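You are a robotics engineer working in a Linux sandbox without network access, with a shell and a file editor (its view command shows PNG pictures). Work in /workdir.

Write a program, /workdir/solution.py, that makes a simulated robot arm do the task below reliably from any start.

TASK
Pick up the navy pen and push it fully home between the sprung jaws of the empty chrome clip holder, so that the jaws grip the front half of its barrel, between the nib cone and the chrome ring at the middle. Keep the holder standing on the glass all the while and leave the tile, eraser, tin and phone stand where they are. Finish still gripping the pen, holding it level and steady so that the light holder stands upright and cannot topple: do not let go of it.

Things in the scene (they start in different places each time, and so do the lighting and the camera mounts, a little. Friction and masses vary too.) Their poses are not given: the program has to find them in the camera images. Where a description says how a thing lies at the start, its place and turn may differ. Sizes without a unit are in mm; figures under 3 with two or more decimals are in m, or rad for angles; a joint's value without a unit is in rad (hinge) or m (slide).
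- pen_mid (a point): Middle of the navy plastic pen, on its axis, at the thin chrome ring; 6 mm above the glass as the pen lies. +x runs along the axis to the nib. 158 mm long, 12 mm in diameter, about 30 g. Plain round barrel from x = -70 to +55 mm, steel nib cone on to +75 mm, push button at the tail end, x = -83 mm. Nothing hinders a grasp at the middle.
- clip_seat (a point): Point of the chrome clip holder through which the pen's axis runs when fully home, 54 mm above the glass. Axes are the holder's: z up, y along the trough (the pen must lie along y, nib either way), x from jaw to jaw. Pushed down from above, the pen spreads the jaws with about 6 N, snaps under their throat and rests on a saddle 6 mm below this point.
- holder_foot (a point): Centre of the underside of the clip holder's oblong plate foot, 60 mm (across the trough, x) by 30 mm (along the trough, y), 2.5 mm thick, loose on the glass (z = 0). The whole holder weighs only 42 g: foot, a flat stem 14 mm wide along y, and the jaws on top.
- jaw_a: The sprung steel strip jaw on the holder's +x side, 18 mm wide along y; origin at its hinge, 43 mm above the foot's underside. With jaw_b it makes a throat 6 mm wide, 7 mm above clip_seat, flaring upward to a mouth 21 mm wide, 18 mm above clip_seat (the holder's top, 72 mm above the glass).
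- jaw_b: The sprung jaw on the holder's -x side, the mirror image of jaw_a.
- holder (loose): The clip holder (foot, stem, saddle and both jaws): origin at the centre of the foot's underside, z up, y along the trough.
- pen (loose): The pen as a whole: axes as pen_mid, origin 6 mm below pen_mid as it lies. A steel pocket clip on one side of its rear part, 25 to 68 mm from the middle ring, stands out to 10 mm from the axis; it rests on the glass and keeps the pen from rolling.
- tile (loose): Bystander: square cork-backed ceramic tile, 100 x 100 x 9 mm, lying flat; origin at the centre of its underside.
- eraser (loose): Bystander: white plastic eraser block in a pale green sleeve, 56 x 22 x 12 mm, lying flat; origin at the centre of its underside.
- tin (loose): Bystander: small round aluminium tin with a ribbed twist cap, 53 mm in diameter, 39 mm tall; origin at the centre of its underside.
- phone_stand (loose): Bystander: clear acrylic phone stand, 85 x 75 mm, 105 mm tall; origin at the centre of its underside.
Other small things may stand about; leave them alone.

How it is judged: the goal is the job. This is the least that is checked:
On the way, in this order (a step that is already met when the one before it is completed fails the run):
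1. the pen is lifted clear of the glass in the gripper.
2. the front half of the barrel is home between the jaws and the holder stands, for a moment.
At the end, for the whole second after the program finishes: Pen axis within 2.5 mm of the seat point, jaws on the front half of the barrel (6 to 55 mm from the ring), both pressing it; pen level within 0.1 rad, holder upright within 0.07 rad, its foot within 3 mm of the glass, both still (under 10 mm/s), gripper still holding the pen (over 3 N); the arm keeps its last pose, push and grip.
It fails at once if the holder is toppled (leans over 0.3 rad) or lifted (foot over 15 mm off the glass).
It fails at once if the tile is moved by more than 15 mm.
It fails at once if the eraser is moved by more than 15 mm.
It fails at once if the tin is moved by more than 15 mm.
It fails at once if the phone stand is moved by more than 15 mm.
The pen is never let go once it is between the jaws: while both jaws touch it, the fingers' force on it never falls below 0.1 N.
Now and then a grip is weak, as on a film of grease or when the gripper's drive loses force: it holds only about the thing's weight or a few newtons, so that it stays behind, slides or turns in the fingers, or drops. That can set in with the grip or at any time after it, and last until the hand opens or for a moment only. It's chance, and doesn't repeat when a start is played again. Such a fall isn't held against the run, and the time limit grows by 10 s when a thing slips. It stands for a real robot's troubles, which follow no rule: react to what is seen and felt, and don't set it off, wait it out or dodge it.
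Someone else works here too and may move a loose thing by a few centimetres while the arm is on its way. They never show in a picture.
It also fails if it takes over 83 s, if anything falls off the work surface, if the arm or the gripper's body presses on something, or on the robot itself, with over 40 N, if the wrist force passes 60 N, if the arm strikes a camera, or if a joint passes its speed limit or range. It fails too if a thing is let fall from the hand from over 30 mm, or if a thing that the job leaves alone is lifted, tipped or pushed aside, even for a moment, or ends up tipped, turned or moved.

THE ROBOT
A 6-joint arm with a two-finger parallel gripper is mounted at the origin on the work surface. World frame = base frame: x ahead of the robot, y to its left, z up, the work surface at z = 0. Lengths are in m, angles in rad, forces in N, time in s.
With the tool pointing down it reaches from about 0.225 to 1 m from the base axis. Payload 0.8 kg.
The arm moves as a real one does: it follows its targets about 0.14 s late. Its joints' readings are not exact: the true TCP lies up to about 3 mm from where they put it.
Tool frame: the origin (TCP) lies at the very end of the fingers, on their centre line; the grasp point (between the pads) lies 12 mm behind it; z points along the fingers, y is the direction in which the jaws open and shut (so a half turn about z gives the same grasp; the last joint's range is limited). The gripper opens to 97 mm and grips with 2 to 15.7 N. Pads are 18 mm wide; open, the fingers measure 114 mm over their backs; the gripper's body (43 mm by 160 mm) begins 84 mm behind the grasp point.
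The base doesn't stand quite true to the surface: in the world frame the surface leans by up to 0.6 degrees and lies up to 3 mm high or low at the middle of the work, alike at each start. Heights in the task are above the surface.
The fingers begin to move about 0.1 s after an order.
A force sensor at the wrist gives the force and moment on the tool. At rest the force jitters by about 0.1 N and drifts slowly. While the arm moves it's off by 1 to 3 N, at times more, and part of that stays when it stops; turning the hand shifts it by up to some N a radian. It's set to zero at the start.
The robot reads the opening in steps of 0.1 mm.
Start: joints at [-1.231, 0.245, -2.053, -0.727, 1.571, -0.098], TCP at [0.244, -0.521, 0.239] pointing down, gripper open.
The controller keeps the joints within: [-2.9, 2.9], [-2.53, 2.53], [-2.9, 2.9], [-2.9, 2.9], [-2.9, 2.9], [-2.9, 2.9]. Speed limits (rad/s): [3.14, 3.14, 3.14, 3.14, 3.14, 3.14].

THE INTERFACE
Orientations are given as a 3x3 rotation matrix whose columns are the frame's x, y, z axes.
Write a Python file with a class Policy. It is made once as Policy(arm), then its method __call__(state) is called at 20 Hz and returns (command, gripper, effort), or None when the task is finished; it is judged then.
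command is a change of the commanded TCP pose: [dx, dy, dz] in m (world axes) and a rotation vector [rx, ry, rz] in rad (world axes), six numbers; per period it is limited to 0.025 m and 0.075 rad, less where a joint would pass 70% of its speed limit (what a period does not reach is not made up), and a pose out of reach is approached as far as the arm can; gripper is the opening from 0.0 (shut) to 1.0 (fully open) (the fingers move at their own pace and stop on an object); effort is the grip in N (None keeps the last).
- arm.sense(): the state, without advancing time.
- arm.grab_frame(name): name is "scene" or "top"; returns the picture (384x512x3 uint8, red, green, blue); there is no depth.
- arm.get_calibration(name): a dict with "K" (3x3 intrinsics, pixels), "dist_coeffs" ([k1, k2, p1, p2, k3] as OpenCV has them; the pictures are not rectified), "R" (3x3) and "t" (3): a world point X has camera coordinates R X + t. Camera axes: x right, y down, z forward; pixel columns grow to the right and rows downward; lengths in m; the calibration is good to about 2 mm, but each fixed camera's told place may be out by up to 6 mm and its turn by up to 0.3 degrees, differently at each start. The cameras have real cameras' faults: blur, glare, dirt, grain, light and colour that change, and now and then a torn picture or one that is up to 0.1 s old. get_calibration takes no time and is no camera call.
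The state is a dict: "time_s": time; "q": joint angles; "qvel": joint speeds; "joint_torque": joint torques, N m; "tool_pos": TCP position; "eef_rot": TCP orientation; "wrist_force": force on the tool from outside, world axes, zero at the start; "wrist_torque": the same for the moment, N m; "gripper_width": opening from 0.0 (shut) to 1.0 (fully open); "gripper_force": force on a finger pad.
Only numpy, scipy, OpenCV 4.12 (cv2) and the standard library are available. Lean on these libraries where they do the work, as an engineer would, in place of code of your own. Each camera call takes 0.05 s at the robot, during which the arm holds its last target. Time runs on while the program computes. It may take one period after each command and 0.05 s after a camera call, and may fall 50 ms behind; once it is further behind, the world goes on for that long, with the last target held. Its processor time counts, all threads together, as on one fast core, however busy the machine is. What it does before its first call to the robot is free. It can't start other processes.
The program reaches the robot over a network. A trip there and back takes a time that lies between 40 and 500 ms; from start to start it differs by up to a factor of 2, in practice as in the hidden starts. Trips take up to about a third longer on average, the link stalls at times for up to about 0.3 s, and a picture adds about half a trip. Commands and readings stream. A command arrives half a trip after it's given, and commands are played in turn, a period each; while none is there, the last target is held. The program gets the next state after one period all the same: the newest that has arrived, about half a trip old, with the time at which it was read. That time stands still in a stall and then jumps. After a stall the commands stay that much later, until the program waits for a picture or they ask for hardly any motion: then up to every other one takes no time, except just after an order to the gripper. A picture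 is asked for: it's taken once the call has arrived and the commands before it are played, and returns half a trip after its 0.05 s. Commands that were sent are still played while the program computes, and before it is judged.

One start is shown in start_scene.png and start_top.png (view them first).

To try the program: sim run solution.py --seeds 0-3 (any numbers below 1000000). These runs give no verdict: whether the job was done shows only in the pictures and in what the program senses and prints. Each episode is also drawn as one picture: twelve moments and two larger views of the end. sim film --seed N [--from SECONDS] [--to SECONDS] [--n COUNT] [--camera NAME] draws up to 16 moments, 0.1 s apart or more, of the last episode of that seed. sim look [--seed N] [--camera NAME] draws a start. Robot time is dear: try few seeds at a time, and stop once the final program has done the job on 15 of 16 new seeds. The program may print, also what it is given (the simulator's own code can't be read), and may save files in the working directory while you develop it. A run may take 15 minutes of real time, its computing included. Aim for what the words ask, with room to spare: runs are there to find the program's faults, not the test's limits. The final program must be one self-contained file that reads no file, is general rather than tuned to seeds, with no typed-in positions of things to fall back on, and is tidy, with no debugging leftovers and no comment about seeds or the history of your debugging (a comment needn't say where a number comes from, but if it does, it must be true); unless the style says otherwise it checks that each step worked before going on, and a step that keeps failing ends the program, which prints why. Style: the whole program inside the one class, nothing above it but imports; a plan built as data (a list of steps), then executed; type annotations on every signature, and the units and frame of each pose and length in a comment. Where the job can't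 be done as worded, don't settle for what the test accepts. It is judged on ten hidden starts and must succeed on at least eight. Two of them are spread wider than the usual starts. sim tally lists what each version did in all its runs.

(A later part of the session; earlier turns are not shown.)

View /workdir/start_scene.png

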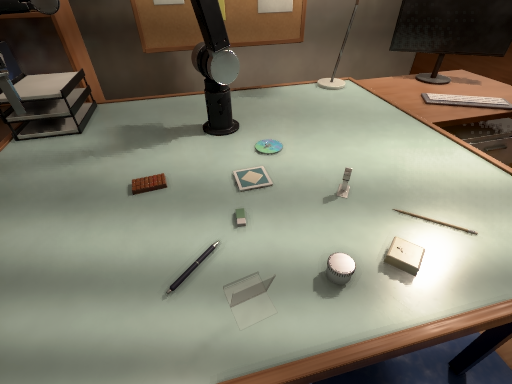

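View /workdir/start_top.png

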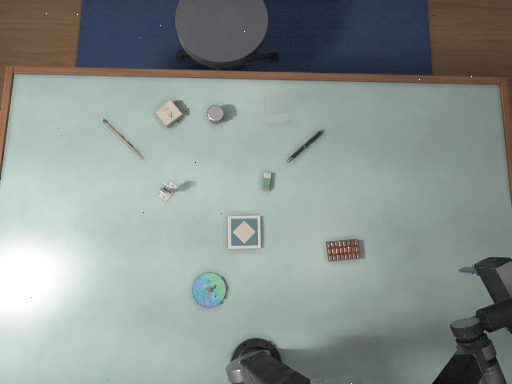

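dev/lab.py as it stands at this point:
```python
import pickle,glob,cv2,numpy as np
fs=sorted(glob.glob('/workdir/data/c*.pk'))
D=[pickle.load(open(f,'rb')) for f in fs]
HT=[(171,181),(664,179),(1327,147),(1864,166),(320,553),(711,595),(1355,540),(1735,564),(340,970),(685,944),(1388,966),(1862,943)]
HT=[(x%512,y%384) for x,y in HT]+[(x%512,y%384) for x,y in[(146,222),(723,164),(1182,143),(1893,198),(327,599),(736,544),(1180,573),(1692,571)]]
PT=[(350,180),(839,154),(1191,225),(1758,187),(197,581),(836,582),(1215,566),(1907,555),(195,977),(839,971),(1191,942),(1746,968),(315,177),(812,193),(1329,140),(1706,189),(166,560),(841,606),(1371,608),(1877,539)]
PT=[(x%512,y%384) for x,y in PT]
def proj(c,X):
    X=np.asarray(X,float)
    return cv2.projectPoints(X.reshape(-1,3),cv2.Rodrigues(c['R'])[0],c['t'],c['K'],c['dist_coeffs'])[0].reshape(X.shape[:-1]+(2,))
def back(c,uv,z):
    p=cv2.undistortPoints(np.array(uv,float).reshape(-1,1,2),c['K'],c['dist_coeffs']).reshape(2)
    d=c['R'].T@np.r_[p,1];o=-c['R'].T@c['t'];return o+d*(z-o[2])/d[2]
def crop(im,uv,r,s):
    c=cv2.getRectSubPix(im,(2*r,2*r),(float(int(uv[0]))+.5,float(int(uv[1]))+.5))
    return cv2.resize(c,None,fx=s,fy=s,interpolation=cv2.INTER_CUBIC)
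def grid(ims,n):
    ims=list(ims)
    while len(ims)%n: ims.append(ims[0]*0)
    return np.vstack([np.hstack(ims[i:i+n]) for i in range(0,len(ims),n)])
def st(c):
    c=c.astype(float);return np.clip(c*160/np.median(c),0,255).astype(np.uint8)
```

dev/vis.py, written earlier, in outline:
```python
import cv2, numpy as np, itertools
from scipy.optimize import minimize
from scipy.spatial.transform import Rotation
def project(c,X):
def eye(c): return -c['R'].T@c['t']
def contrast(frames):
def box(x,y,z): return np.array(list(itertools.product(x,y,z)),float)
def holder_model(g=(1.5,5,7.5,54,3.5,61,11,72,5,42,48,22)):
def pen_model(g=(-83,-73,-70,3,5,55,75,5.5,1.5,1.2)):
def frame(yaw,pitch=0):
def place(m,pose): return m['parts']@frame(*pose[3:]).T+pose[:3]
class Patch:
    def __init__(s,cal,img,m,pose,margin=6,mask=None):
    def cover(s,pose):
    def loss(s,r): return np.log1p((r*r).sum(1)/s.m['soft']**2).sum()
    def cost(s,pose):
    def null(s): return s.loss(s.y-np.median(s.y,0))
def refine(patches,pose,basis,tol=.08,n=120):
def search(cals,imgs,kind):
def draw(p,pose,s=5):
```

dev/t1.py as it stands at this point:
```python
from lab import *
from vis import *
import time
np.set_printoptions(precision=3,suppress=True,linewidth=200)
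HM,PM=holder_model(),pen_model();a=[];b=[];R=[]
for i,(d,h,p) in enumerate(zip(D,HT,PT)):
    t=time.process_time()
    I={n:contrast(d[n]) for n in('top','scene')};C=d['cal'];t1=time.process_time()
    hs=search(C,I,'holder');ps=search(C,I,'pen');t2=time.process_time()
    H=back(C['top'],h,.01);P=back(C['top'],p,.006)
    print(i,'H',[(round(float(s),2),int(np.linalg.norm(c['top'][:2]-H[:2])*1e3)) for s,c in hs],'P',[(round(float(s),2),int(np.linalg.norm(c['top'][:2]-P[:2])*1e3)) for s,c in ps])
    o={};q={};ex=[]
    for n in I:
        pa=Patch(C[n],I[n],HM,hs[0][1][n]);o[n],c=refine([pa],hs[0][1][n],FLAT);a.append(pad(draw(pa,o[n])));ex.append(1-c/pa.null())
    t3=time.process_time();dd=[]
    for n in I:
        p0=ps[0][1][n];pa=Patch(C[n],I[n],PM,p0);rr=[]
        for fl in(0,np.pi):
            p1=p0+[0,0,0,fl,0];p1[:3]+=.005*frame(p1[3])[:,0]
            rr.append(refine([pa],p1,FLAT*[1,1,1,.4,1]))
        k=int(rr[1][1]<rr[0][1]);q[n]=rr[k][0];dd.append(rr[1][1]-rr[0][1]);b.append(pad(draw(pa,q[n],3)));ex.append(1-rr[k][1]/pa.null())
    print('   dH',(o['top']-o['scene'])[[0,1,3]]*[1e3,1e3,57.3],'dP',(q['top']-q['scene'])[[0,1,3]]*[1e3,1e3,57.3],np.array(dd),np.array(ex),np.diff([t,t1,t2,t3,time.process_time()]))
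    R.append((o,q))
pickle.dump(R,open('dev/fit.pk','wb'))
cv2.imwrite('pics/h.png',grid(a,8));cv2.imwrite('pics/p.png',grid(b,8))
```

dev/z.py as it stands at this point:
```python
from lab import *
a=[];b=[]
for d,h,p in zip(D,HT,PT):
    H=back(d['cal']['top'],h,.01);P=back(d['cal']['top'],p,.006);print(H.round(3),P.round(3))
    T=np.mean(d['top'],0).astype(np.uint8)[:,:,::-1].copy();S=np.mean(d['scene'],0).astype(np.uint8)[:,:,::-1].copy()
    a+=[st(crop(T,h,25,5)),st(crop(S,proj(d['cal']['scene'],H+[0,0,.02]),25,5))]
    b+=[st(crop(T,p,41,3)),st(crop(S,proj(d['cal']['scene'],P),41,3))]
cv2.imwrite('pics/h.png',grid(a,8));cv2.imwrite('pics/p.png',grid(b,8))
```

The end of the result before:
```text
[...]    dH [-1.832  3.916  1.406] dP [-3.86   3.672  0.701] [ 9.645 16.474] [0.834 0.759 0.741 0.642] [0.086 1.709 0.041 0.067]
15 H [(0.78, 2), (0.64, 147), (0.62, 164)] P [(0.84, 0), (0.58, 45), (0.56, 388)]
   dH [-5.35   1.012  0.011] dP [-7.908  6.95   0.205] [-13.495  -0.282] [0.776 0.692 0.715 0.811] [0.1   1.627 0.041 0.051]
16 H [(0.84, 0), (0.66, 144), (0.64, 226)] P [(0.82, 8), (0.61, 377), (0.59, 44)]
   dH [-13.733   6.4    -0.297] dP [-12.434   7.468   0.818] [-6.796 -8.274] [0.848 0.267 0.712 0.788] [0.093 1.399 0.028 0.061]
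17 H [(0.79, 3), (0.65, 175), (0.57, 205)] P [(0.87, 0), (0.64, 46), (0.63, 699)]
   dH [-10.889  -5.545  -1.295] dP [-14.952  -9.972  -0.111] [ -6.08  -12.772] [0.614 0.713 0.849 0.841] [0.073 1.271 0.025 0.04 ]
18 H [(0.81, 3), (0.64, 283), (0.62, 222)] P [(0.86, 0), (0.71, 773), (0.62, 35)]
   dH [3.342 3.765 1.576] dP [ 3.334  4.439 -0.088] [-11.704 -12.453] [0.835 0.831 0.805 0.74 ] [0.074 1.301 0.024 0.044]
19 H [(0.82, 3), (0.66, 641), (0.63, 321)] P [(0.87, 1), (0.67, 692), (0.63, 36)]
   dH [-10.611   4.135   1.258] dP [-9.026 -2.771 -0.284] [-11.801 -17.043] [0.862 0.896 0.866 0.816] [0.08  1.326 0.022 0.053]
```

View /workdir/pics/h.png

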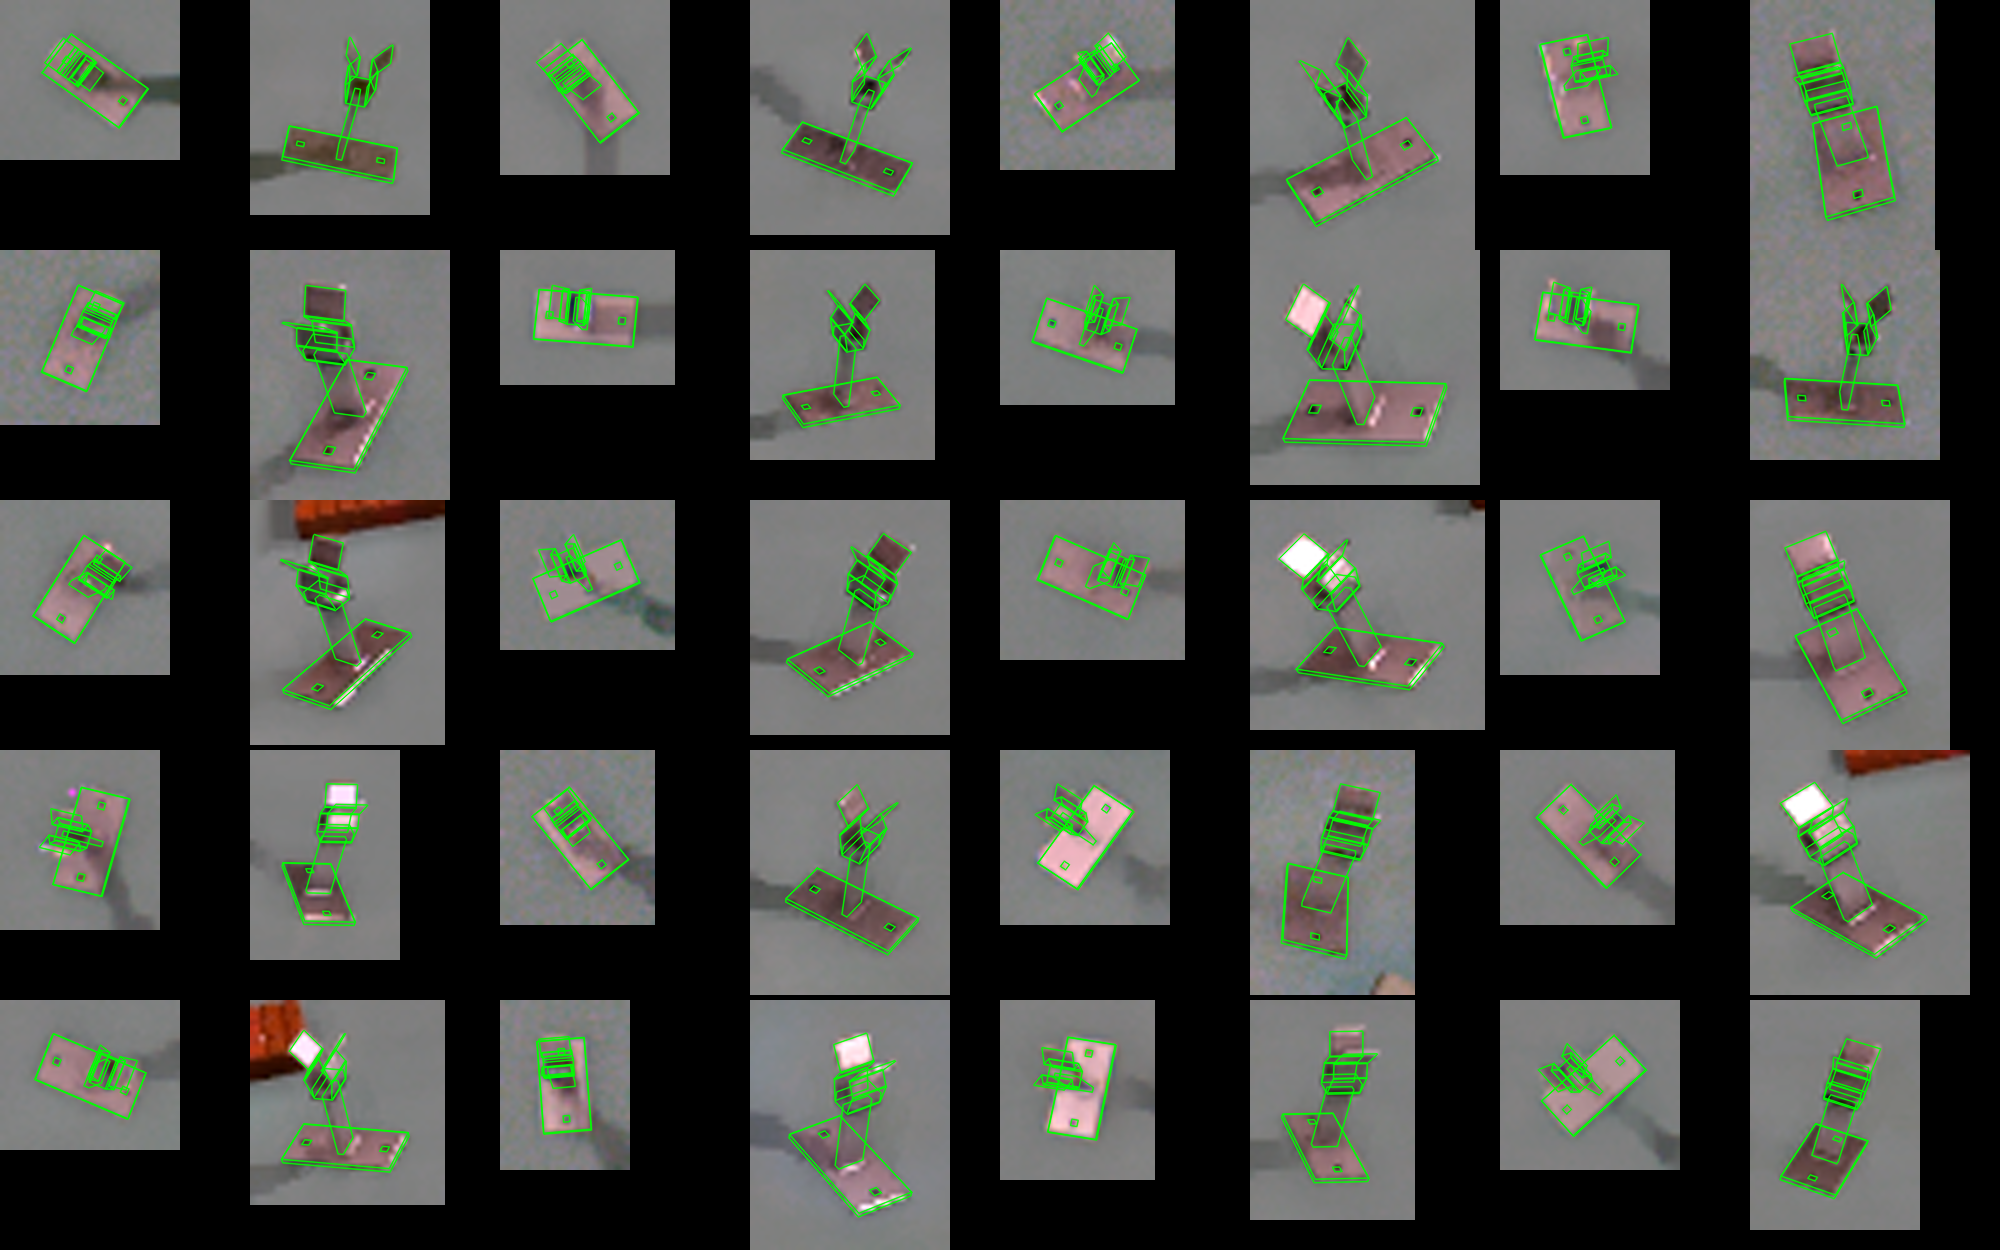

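```bash
cd /workdir; cat > dev/t2.py <<'E'
from lab import *
from vis import *
R=pickle.load(open('dev/fit.pk','rb'));a=[]
u,v=np.meshgrid(np.arange(-100,100,.4),np.arange(-20,20,.4))
for i,(d,(o,q)) in enumerate(zip(D,R)):
  for n in('top','scene'):
    p=q[n];X=np.dstack([u,v,0*u])/1e3@frame(p[3]).T+p[:3]
    im=st(cv2.remap(np.mean(d[n],0).astype(np.uint8)[...,::-1],project(d['cal'][n],X).astype(np.float32),None,cv2.INTER_CUBIC))
    for x in(-83,-70,0,55,75): cv2.line(im,(int((x+100)*2.5),0),(int((x+100)*2.5),20),(0,0,255))
    cv2.putText(im,str(i),(2,90),0,.6,(0,0,255));a.append(im)
cv2.imwrite('pics/p.png',grid(a,4))
E
python3 dev/t2.py
```

View /workdir/pics/p.png

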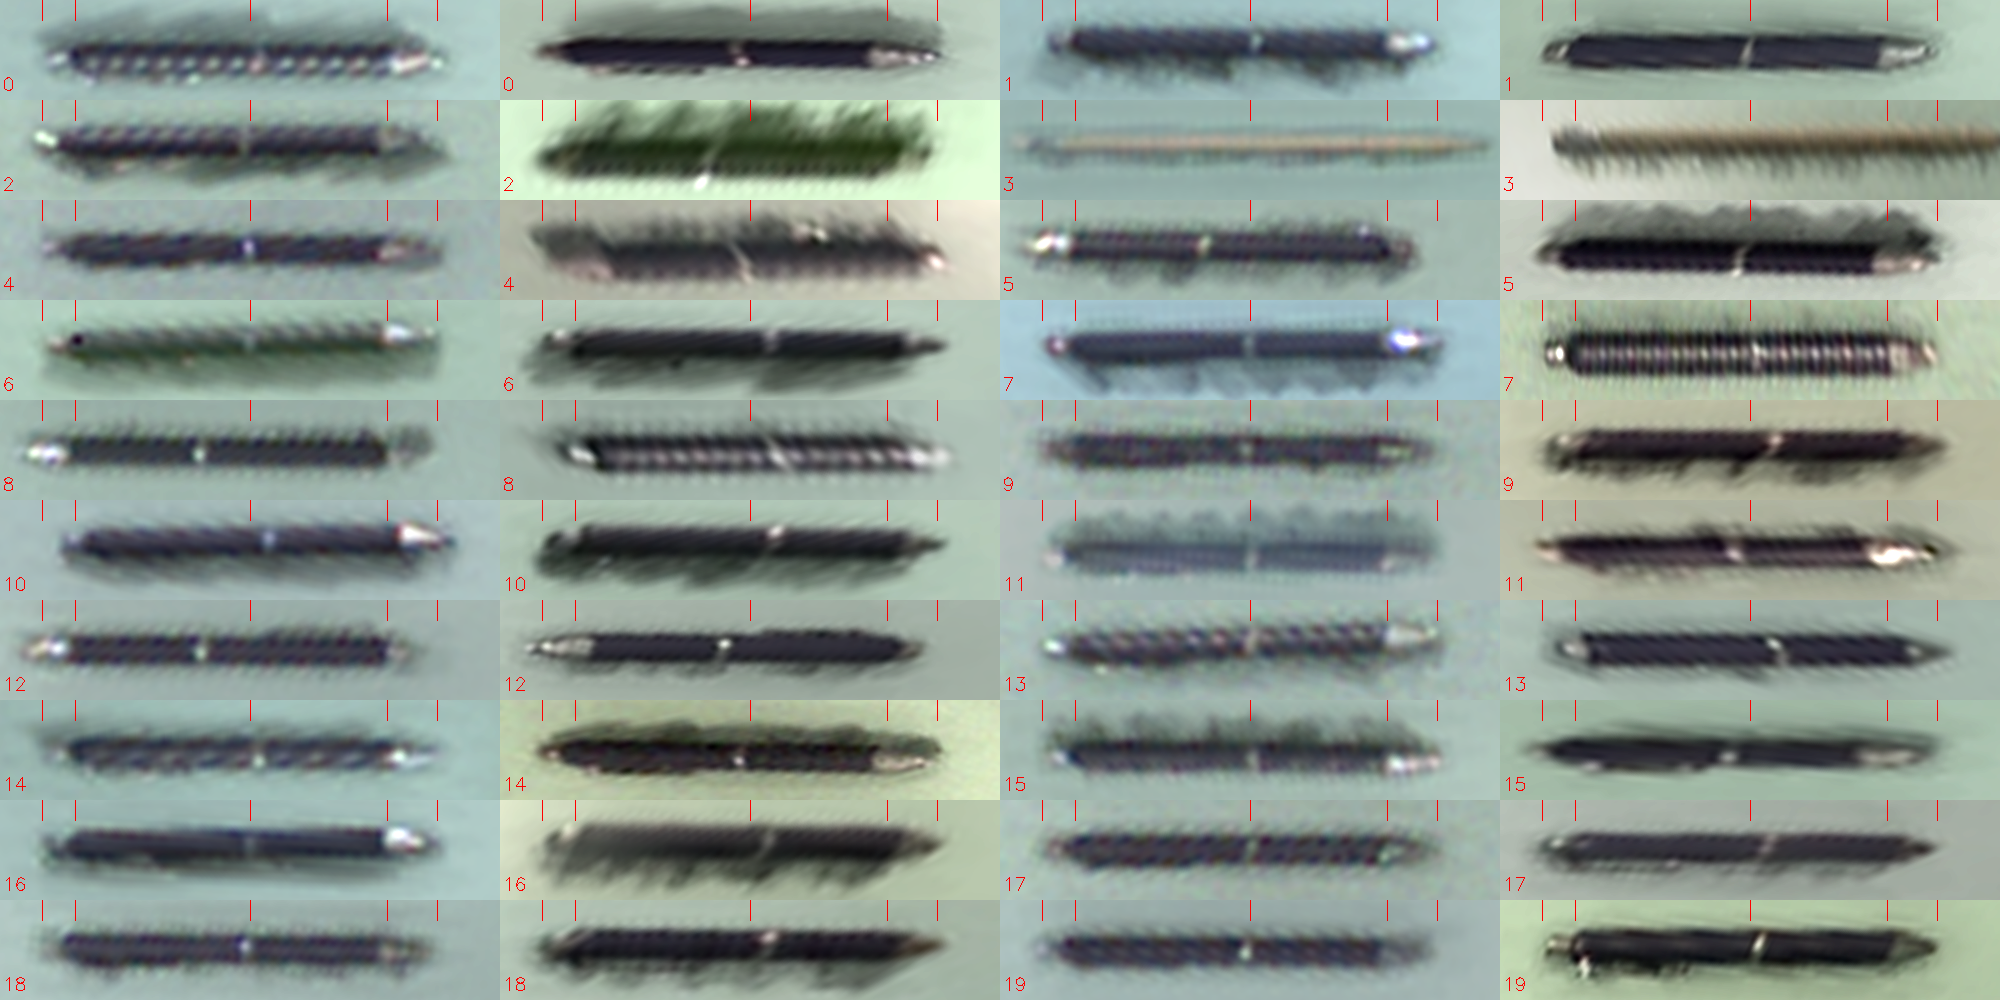

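```bash
cd /workdir; cat >> dev/vis.py <<'E'
def pen_model(shadow=True):
    a=np.arange(8)*np.pi/4
    seg=[(-83,3,-73,3.5),(-73,6,-1,6),(-1,6,1,6),(1,6,55,6),(55,5.5,75,1.5)]
    P=[[(x,r*np.cos(k),r*np.sin(k)) for x,r in(s[:2],s[2:]) for k in a] for s in seg]
    sh=[np.tile(box((-76,66),(0,y),(-6,-6)),(2,1)) for y in(17,-17,11,-11)] if shadow else []
    return dict(parts=np.array(sh+P)/1e3,flat=len(sh),w=np.array([1,2,1],np.float32),soft=.2)
from scipy.ndimage import gaussian_filter1d, median_filter
def ring_score(cal,img,pose):
    x=np.arange(-120,121);R=frame(*pose[3:]);v=eye(cal)-pose[:3];v/=np.linalg.norm(v)
    up=v-R[:,0]*(v@R[:,0]);up/=np.linalg.norm(up);side=np.cross(R[:,0],up)
    th=np.linspace(-.7,.7,7)[:,None];off=.006*(np.cos(th)*up+np.sin(th)*side)
    X=pose[:3]+off[:,None]+x[:,None]*R[:,0]/1e3
    p=cv2.remap(np.ascontiguousarray(img[...,0]),project(cal,X).astype(np.float32),None,cv2.INTER_LINEAR).mean(0)
    p=(p-np.median(p[70:170]))/max(-np.median(p[70:170]),.1)
    s=np.arange(-25,26);out=[]
    for d in(1,-1):
        seg=lambda a,b:p[120+s[:,None]+d*np.arange(a,b+1)].mean(1)
        ring=seg(-1,1)-np.maximum(seg(-9,-5),seg(5,9))
        cone=np.minimum(seg(57,64),.3)-seg(45,52);tail=np.minimum(seg(-82,-75),.3)-seg(-70,-63)
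        out.append(2*np.clip(ring,-.05,.15)+.2*ring+np.maximum(cone,0)+np.maximum(tail,0))
    out=np.array(out);return out.max(1),s[out.argmax(1)],p
E
cat > dev/t3.py <<'E'
from lab import *
from vis import *
np.set_printoptions(precision=2,suppress=True,linewidth=200)
PM=pen_model();b=[];R=pickle.load(open('dev/fit.pk','rb'))
try: SS=pickle.load(open('dev/ss.pk','rb'))
except: SS={}
for i,(d,h,p) in enumerate(zip(D,HT,PT)):
    I={n:contrast(d[n]) for n in('top','scene')};C=d['cal']
    if i not in SS: SS[i]=search(C,I,'pen')
    ps=SS[i][int(i==3)][1];q={};o=[];o2=[];rr={}
    for n in I:
        pa=Patch(C[n],I[n],PM,ps[n],4);p0=refine([pa],ps[n],FLAT*[1,1,1,.4,1])[0]
        sc,s,_=ring_score(C[n],I[n],p0);o.append(sc[0]-sc[1]);r=[]
        for k in(0,1):
            p1=p0+np.r_[s[k]/1e3*frame(p0[3])[:,0],k*np.pi,0];r.append(refine([pa],p1,FLAT*[.4,.4,1,.2,1]))
        o2.append(r[1][1]-r[0][1]);rr[n]=r
    k=int(sum(o)<0);q={n:rr[n][k][0] for n in I};R[i]=(R[i][0],q)
    print(i,np.array(o),np.array(o2),(q['top']-q['scene'])[[0,1,3]]*[1e3,1e3,57.3])
pickle.dump(SS,open('dev/ss.pk','wb'));pickle.dump(R,open('dev/fit.pk','wb'))
E
OPENBLAS_NUM_THREADS=1 python3 dev/t3.py; python3 dev/t2.py
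```

View /workdir/pics/p.png

```text
0 [0.21 0.37] [ 7.37 19.12] [-5.   -7.39  0.26]
1 [0.39 0.34] [ 4.3  30.79] [-12.75   9.17  -0.46]
2 [-0.44 -0.32] [-5.13 -2.11] [ 1.21 -1.64  0.02]
3 [ 0.16 -0.4 ] [ 1.75 -4.04] [-4.5  -4.41  1.3 ]
4 [-0.3  -0.32] [-12.86  -4.78] [-7.98 -0.58 -0.83]
5 [0.33 0.34] [10.06 16.92] [-1.81 -4.29  0.49]
6 [0.32 0.3 ] [7.26 1.54] [-2.72 -4.8   0.69]
7 [0.36 0.28] [16.63 18.96] [-7.24  3.91 -0.62]
8 [0.35 0.3 ] [-3.1   0.99] [-14.76   2.4   -0.13]
9 [-0.24 -0.32] [ -5.93 -30.07] [ 4.18 -0.04 -0.63]
10 [0.32 0.28] [10.57  3.11] [-4.99 -3.43  0.21]
11 [-0.39 -0.29] [ -7.23 -18.95] [-7.97  3.75 -0.54]
12 [0.37 0.4 ] [ 5.99 19.72] [-7.94  2.5  -0.58]
13 [0.42 0.36] [13.41  5.57] [2.5  0.18 0.81]
14 [0.21 0.39] [ 2.83 28.2 ] [-4.49  2.43 -0.24]
15 [-0.44 -0.33] [-7.25 -7.96] [-7.94  6.92  0.27]
16 [-0.3  -0.34] [-7.84 -2.76] [-11.81   8.13   0.08]
17 [-0.31 -0.41] [-6.49 -5.21] [-17.2  -11.41  -0.15]
18 [-0.36 -0.42] [-17.74  -6.78] [ 4.5   4.53 -0.09]
19 [-0.37 -0.44] [-20.65 -11.58] [-7.58  0.29  0.03]
```

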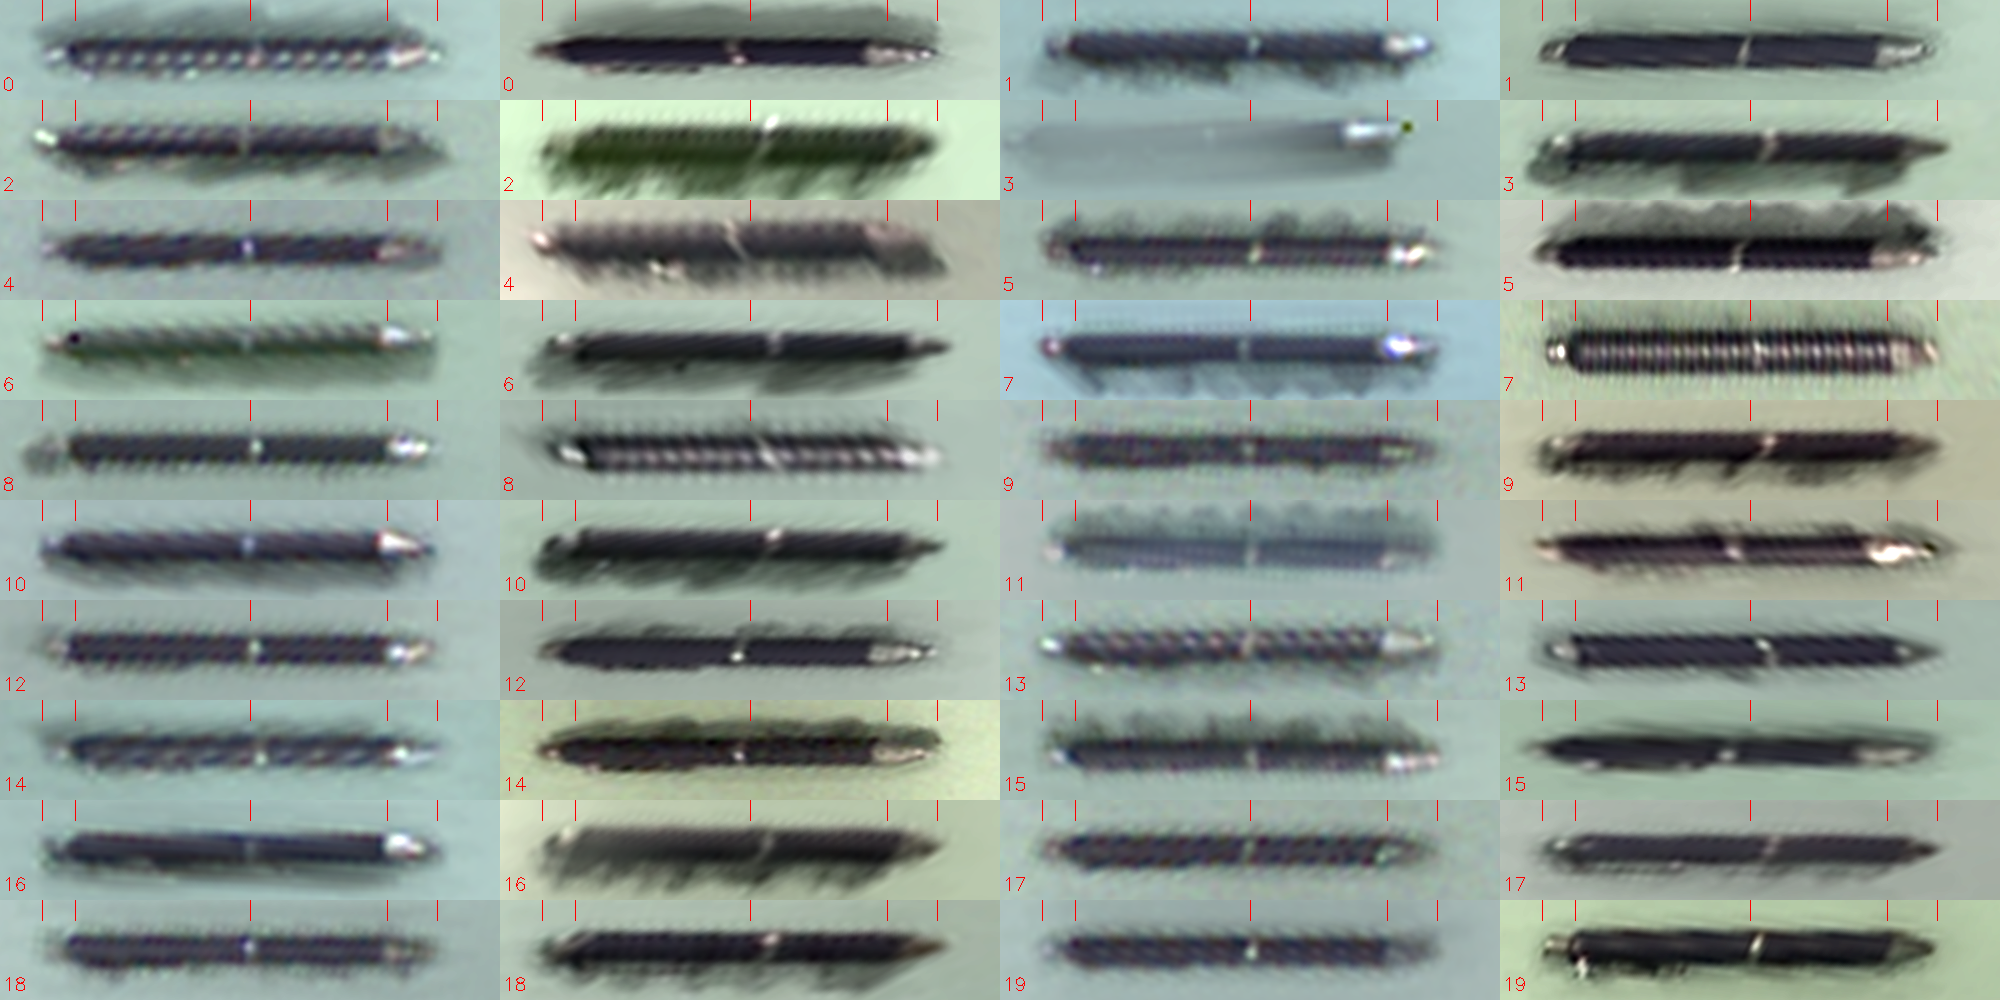

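```bash
cd /workdir; mkdir -p logs; cp dev/vis.py dev/e1.py; cat >> dev/e1.py <<'E'
import pickle,time
def wrap(a): return (a+np.pi)%(2*np.pi)-np.pi
def down(yaw): return frame(yaw)@np.diag([1,-1,-1])
class Policy:
    def __init__(s,arm):
        s.arm=arm;s.C={n:arm.get_calibration(n) for n in('top','scene')};s.g=s.run();s.log=[];s.pics=[];s.open=1;s.eff=15.7;s.tag=''
    def __call__(s,st):
        s.st=st;c=next(s.g,None)
        if c is None:
            pickle.dump(dict(log=s.log,pics=s.pics,cal=s.C,info=s.info),open('/workdir/logs/e%d.pk'%(time.time()*1000%1e8),'wb'));return None
        s.log.append((s.tag,s.p.copy(),s.yaw,st));return c,s.open,s.eff
    def look(s,k=1):
        F={n:[s.arm.grab_frame(n) for _ in range(k)] for n in s.C};s.pics.append((s.tag,s.arm.sense(),F));return {n:contrast(F[n]) for n in F}
    def step(s,p,yaw):
        c=np.r_[p-s.p,0,0,yaw-s.yaw];s.p=np.array(p);s.yaw=yaw;return c
    def move(s,p,yaw=None,v=.25):
        yaw=s.yaw if yaw is None else yaw;p0,y0=s.p.copy(),s.yaw
        n=int(max(np.linalg.norm(p-p0)/v,abs(yaw-y0)/.8,.3)*20)+1
        for i in range(1,n+1):
            u=i/n;u=u*u*(3-2*u);yield s.step(p0+u*(p-p0),y0+u*(yaw-y0))
    def wait(s,t):
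        for i in range(int(t*20)): yield np.zeros(6)
    def run(s):
        s.p=s.st['tool_pos'].copy();R=s.st['eef_rot'];s.yaw=np.arctan2(R[1,0],R[0,0])
        I=s.look(2);C=s.C;HM,PM=holder_model(),pen_model()
        hs=search(C,I,'holder')[0][1];ps=search(C,I,'pen')[0][1]
        H={n:refine([Patch(C[n],I[n],HM,hs[n])],hs[n],FLAT)[0] for n in I};rr={};o=0
        for n in I:
            pa=Patch(C[n],I[n],PM,ps[n],4);p0=refine([pa],ps[n],FLAT*[1,1,1,.4,1])[0]
            sc,ss,_=ring_score(C[n],I[n],p0);o+=sc[0]-sc[1];rr[n]=[p0+np.r_[ss[k]/1e3*frame(p0[3])[:,0],k*np.pi,0] for k in(0,1)]
        P={n:rr[n][int(o<0)] for n in I};s.info=dict(H=H,P=P);print(s.info)
        h=(H['top']+H['scene'])/2;p=(P['top']+P['scene'])/2
        hy=h[3]+np.pi/2
        if np.cos(hy)<0: hy+=np.pi
        fl=min((0,np.pi),key=lambda f:max(abs(wrap(p[3]+f-np.arctan2(p[1],p[0]))),abs(wrap(hy+f-np.arctan2(h[1],h[0])))))
        s.tag='go';s.open=.45
        yield from s.move(np.r_[p[:2],.13],wrap(p[3]+fl),.3)
        yield from s.move(np.r_[p[:2],.04]);yield from s.wait(.6);s.tag='overpen';s.look()
        yield from s.move(np.r_[p[:2],.012]);yield from s.wait(.8);s.tag='touch';f0=s.st['wrist_force'][2]
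        while s.st['wrist_force'][2]-f0<3 and s.p[2]>-.012: yield s.step(s.p-[0,0,.0003],s.yaw)
        zt=s.st['tool_pos'][2];yield from s.wait(.8);s.tag='up'
        yield from s.move(np.r_[p[:2],zt+.0015]);yield from s.wait(.6);s.tag='close';s.open=0;yield from s.wait(1.5);s.look()
        s.tag='lift';yield from s.move(np.r_[p[:2],.13]);
        ax=frame(hy)[:,0];t=h[:3]-.026*ax
        yield from s.move(np.r_[t[:2],.13],wrap(hy+fl));yield from s.move(np.r_[t[:2],.09]);yield from s.wait(.8);s.tag='hover';I=s.look(2)
        C2={n:dict(C[n],t=C[n]['t']+C[n]['R']@(H[n]-h)[:3]) for n in C}
        PH=pen_model(False);p0=np.r_[s.st['tool_pos']+[0,0,.005],hy,0]
        B=np.array([[.004,0,0,0,0],[0,.004,0,0,0],[0,0,.003,0,0]]);pa=[Patch(C2[n],I[n],PH,p0) for n in C]
        p1=refine(pa,p0,B)[0];print('inhand',(p1-p0)*1e3);s.info.update(p0=p0,p1=p1,h=h)
        lat=frame(hy)[:,1];t=t-lat*np.clip((p1-p0)[:3]@lat,-.01,.01)
        yield from s.move(np.r_[t[:2],.076]);yield from s.wait(.8);s.tag='low';s.look(2);s.tag='push';f0=s.st['wrist_force'][2]
        while s.st['wrist_force'][2]-f0<10 and s.p[2]>.040: yield s.step(s.p-[0,0,.00025],s.yaw)
        s.tag='hold';yield from s.wait(1);s.look(2);yield from s.wait(.2)
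E
sim run dev/e1.py --seeds 0-1; ls logs pics
```

```text
seed 0: ran (38.95 s, 1.14 s of it while the program computed)
  peaks (forces smoothed over 0.04 s; joint_speed as a share of its limit): {'wrist_N': 23.77, 'joint_speed': 0.35}
  printed:
    {'H': {'top': array([ 0.5853587 , -0.22323066,  0.        ,  0.17829389,  0.        ]), 'scene': array([ 0.5748134 , -0.22680277,  0.        ,  0.16158441,  0.        ])}, 'P': {'top': array([0.68214901, 0.44303371, 0.006     , 3.96848474, 0.        ]), 'scene': array([0.67886154, 0.44631232, 0.006     , 3.98246226, 0.        ])}}
    inhand [-1.7212068  -9.3617386  -1.24737271  0.          0.        ]
seed 1: ran (36.73 s, 1.0 s of it while the program computed)
  peaks (forces smoothed over 0.04 s; joint_speed as a share of its limit): {'wrist_N': 30.53, 'joint_speed': 0.54}
  printed:
    {'H': {'top': array([0.56077714, 0.3400346 , 0.        , 0.65031469, 0.        ]), 'scene': array([0.57109223, 0.32678151, 0.        , 0.66304985, 0.        ])}, 'P': {'top': array([ 0.62300095, -0.20640606,  0.006     ,  1.164923  ,  0.        ]), 'scene': array([ 0.63532881, -0.21612143,  0.006     ,  1.17308687,  0.        ])}}
    inhand [-1.42057841  0.39604458  1.6737235   0.          0.        ]
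seed 0 drawn, picture: /workdir/pics/film_22_0.png
seed 1 drawn, picture: /workdir/pics/film_22_1.png
2 run
logs:
e15530894.pk
e15538594.pk

pics:
film_22_0.png
film_22_1.png
h.png
look_1.png
look_2.png
p.png
r.png
scene0.png
scene12.png
top0.png
top12.png
```

View /workdir/pics/film_22_1.png

```bash
cd /workdir; cat > dev/l1.py <<'E'
import sys
from lab import *
np.set_printoptions(precision=2,suppress=True,linewidth=200)
L=pickle.load(open(sys.argv[1],'rb'));print(L['info'])
for i,(tag,p,yaw,s) in enumerate(L['log']):
    if tag in('touch','up','close','push','hold') and i%2==0 or i%12==0:
        R=s['eef_rot'];print(tag,'%.2f'%s['time_s'],'cz %.1f'%(p[2]*1e3),(s['tool_pos']-[p[0],p[1],0])*1e3,'F',s['wrist_force']@R*[1,1,-1],'T',s['wrist_torque']@R*100,'w %.1f g %.1f'%(s['gripper_width']*97,s['gripper_force']),R[2,:2]*1e3)
a=[]
for tag,s,F in L['pics'][1:]:
  for n in F:
    a.append(st(crop(np.mean(F[n],0).astype(np.uint8)[...,::-1].copy(),proj(L['cal'][n],s['tool_pos']),60,4)))
cv2.imwrite('pics/p.png',grid(a,4))
E
python3 dev/l1.py logs/e15530894.pk | head -1;python3 dev/l1.py logs/e15538594.pk | head -1
```

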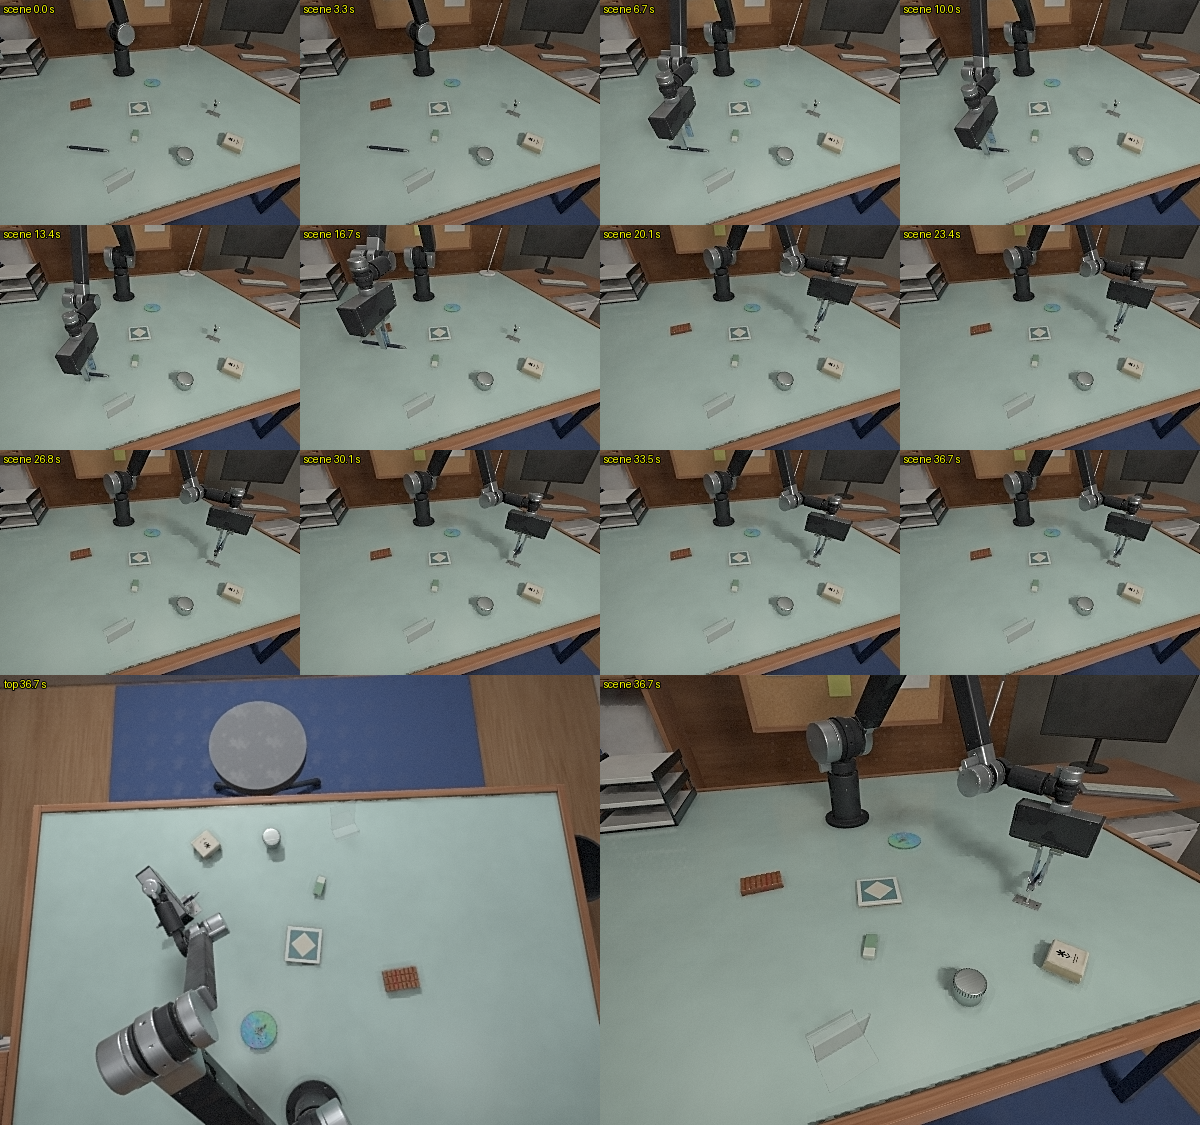

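```text
{'H': {'top': array([0.56, 0.34, 0.  , 0.65, 0.  ]), 'scene': array([0.57, 0.33, 0.  , 0.66, 0.  ])}, 'P': {'top': array([ 0.62, -0.21,  0.01,  1.16,  0.  ]), 'scene': array([ 0.64, -0.22,  0.01,  1.17,  0.  ])}, 'p0': array([0.55, 0.35, 0.1 , 5.37, 0.  ]), 'p1': array([0.55, 0.35, 0.1 , 5.37, 0.  ]), 'h': array([0.57, 0.33, 0.  , 0.66, 0.  ])}
{'H': {'top': array([ 0.59, -0.22,  0.  ,  0.18,  0.  ]), 'scene': array([ 0.57, -0.23,  0.  ,  0.16,  0.  ])}, 'P': {'top': array([0.68, 0.44, 0.01, 3.97, 0.  ]), 'scene': array([0.68, 0.45, 0.01, 3.98, 0.  ])}, 'p0': array([ 0.58, -0.2 ,  0.1 ,  4.88,  0.  ]), 'p1': array([ 0.57, -0.21,  0.1 ,  4.88,  0.  ]), 'h': array([ 0.58, -0.23,  0.  ,  0.17,  0.  ])}
Traceback (most recent call last):
  File "/workdir/dev/l1.py", line 7, in <module>
    R=s['eef_rot'];print(tag,'%.2f'%s['time_s'],'cz %.1f'%(p[2]*1e3),(s['tool_pos']-[p[0],p[1],0])*1e3,'F',s['wrist_force']@R*[1,1,-1],'T',s['wrist_torque']@R*100,'w %.1f g %.1f'%(s['gripper_width']*97,s['gripper_force']),R[2,:2]*1e3)
                   ~~~~~^^^^^^^^^^^^^^^^^^^^^^^^^^^^^^^^^^^^^^^^^^^^^^^^^^^^^^^^^^^^^^^^^^^^^^^^^^^^^^^^^^^^^^^^^^^^^^^^^^^^^^^^^^^^^^^^^^^^^^^^^^^^^^^^^^^^^^^^^^^^^^^^^^^^^^^^^^^^^^^^^^^^^^^^^^^^^^^^^^^^^^^^^^^^^^^^^^^^^^^^^^^^^^^^^^
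BrokenPipeError: [Errno 32] Broken pipe
Traceback (most recent call last):
  File "/workdir/dev/l1.py", line 7, in <module>
    R=s['eef_rot'];print(tag,'%.2f'%s['time_s'],'cz %.1f'%(p[2]*1e3),(s['tool_pos']-[p[0],p[1],0])*1e3,'F',s['wrist_force']@R*[1,1,-1],'T',s['wrist_torque']@R*100,'w %.1f g %.1f'%(s['gripper_width']*97,s['gripper_force']),R[2,:2]*1e3)
                   ~~~~~^^^^^^^^^^^^^^^^^^^^^^^^^^^^^^^^^^^^^^^^^^^^^^^^^^^^^^^^^^^^^^^^^^^^^^^^^^^^^^^^^^^^^^^^^^^^^^^^^^^^^^^^^^^^^^^^^^^^^^^^^^^^^^^^^^^^^^^^^^^^^^^^^^^^^^^^^^^^^^^^^^^^^^^^^^^^^^^^^^^^^^^^^^^^^^^^^^^^^^^^^^^^^^^^^^
BrokenPipeError: [Errno 32] Broken pipe
```

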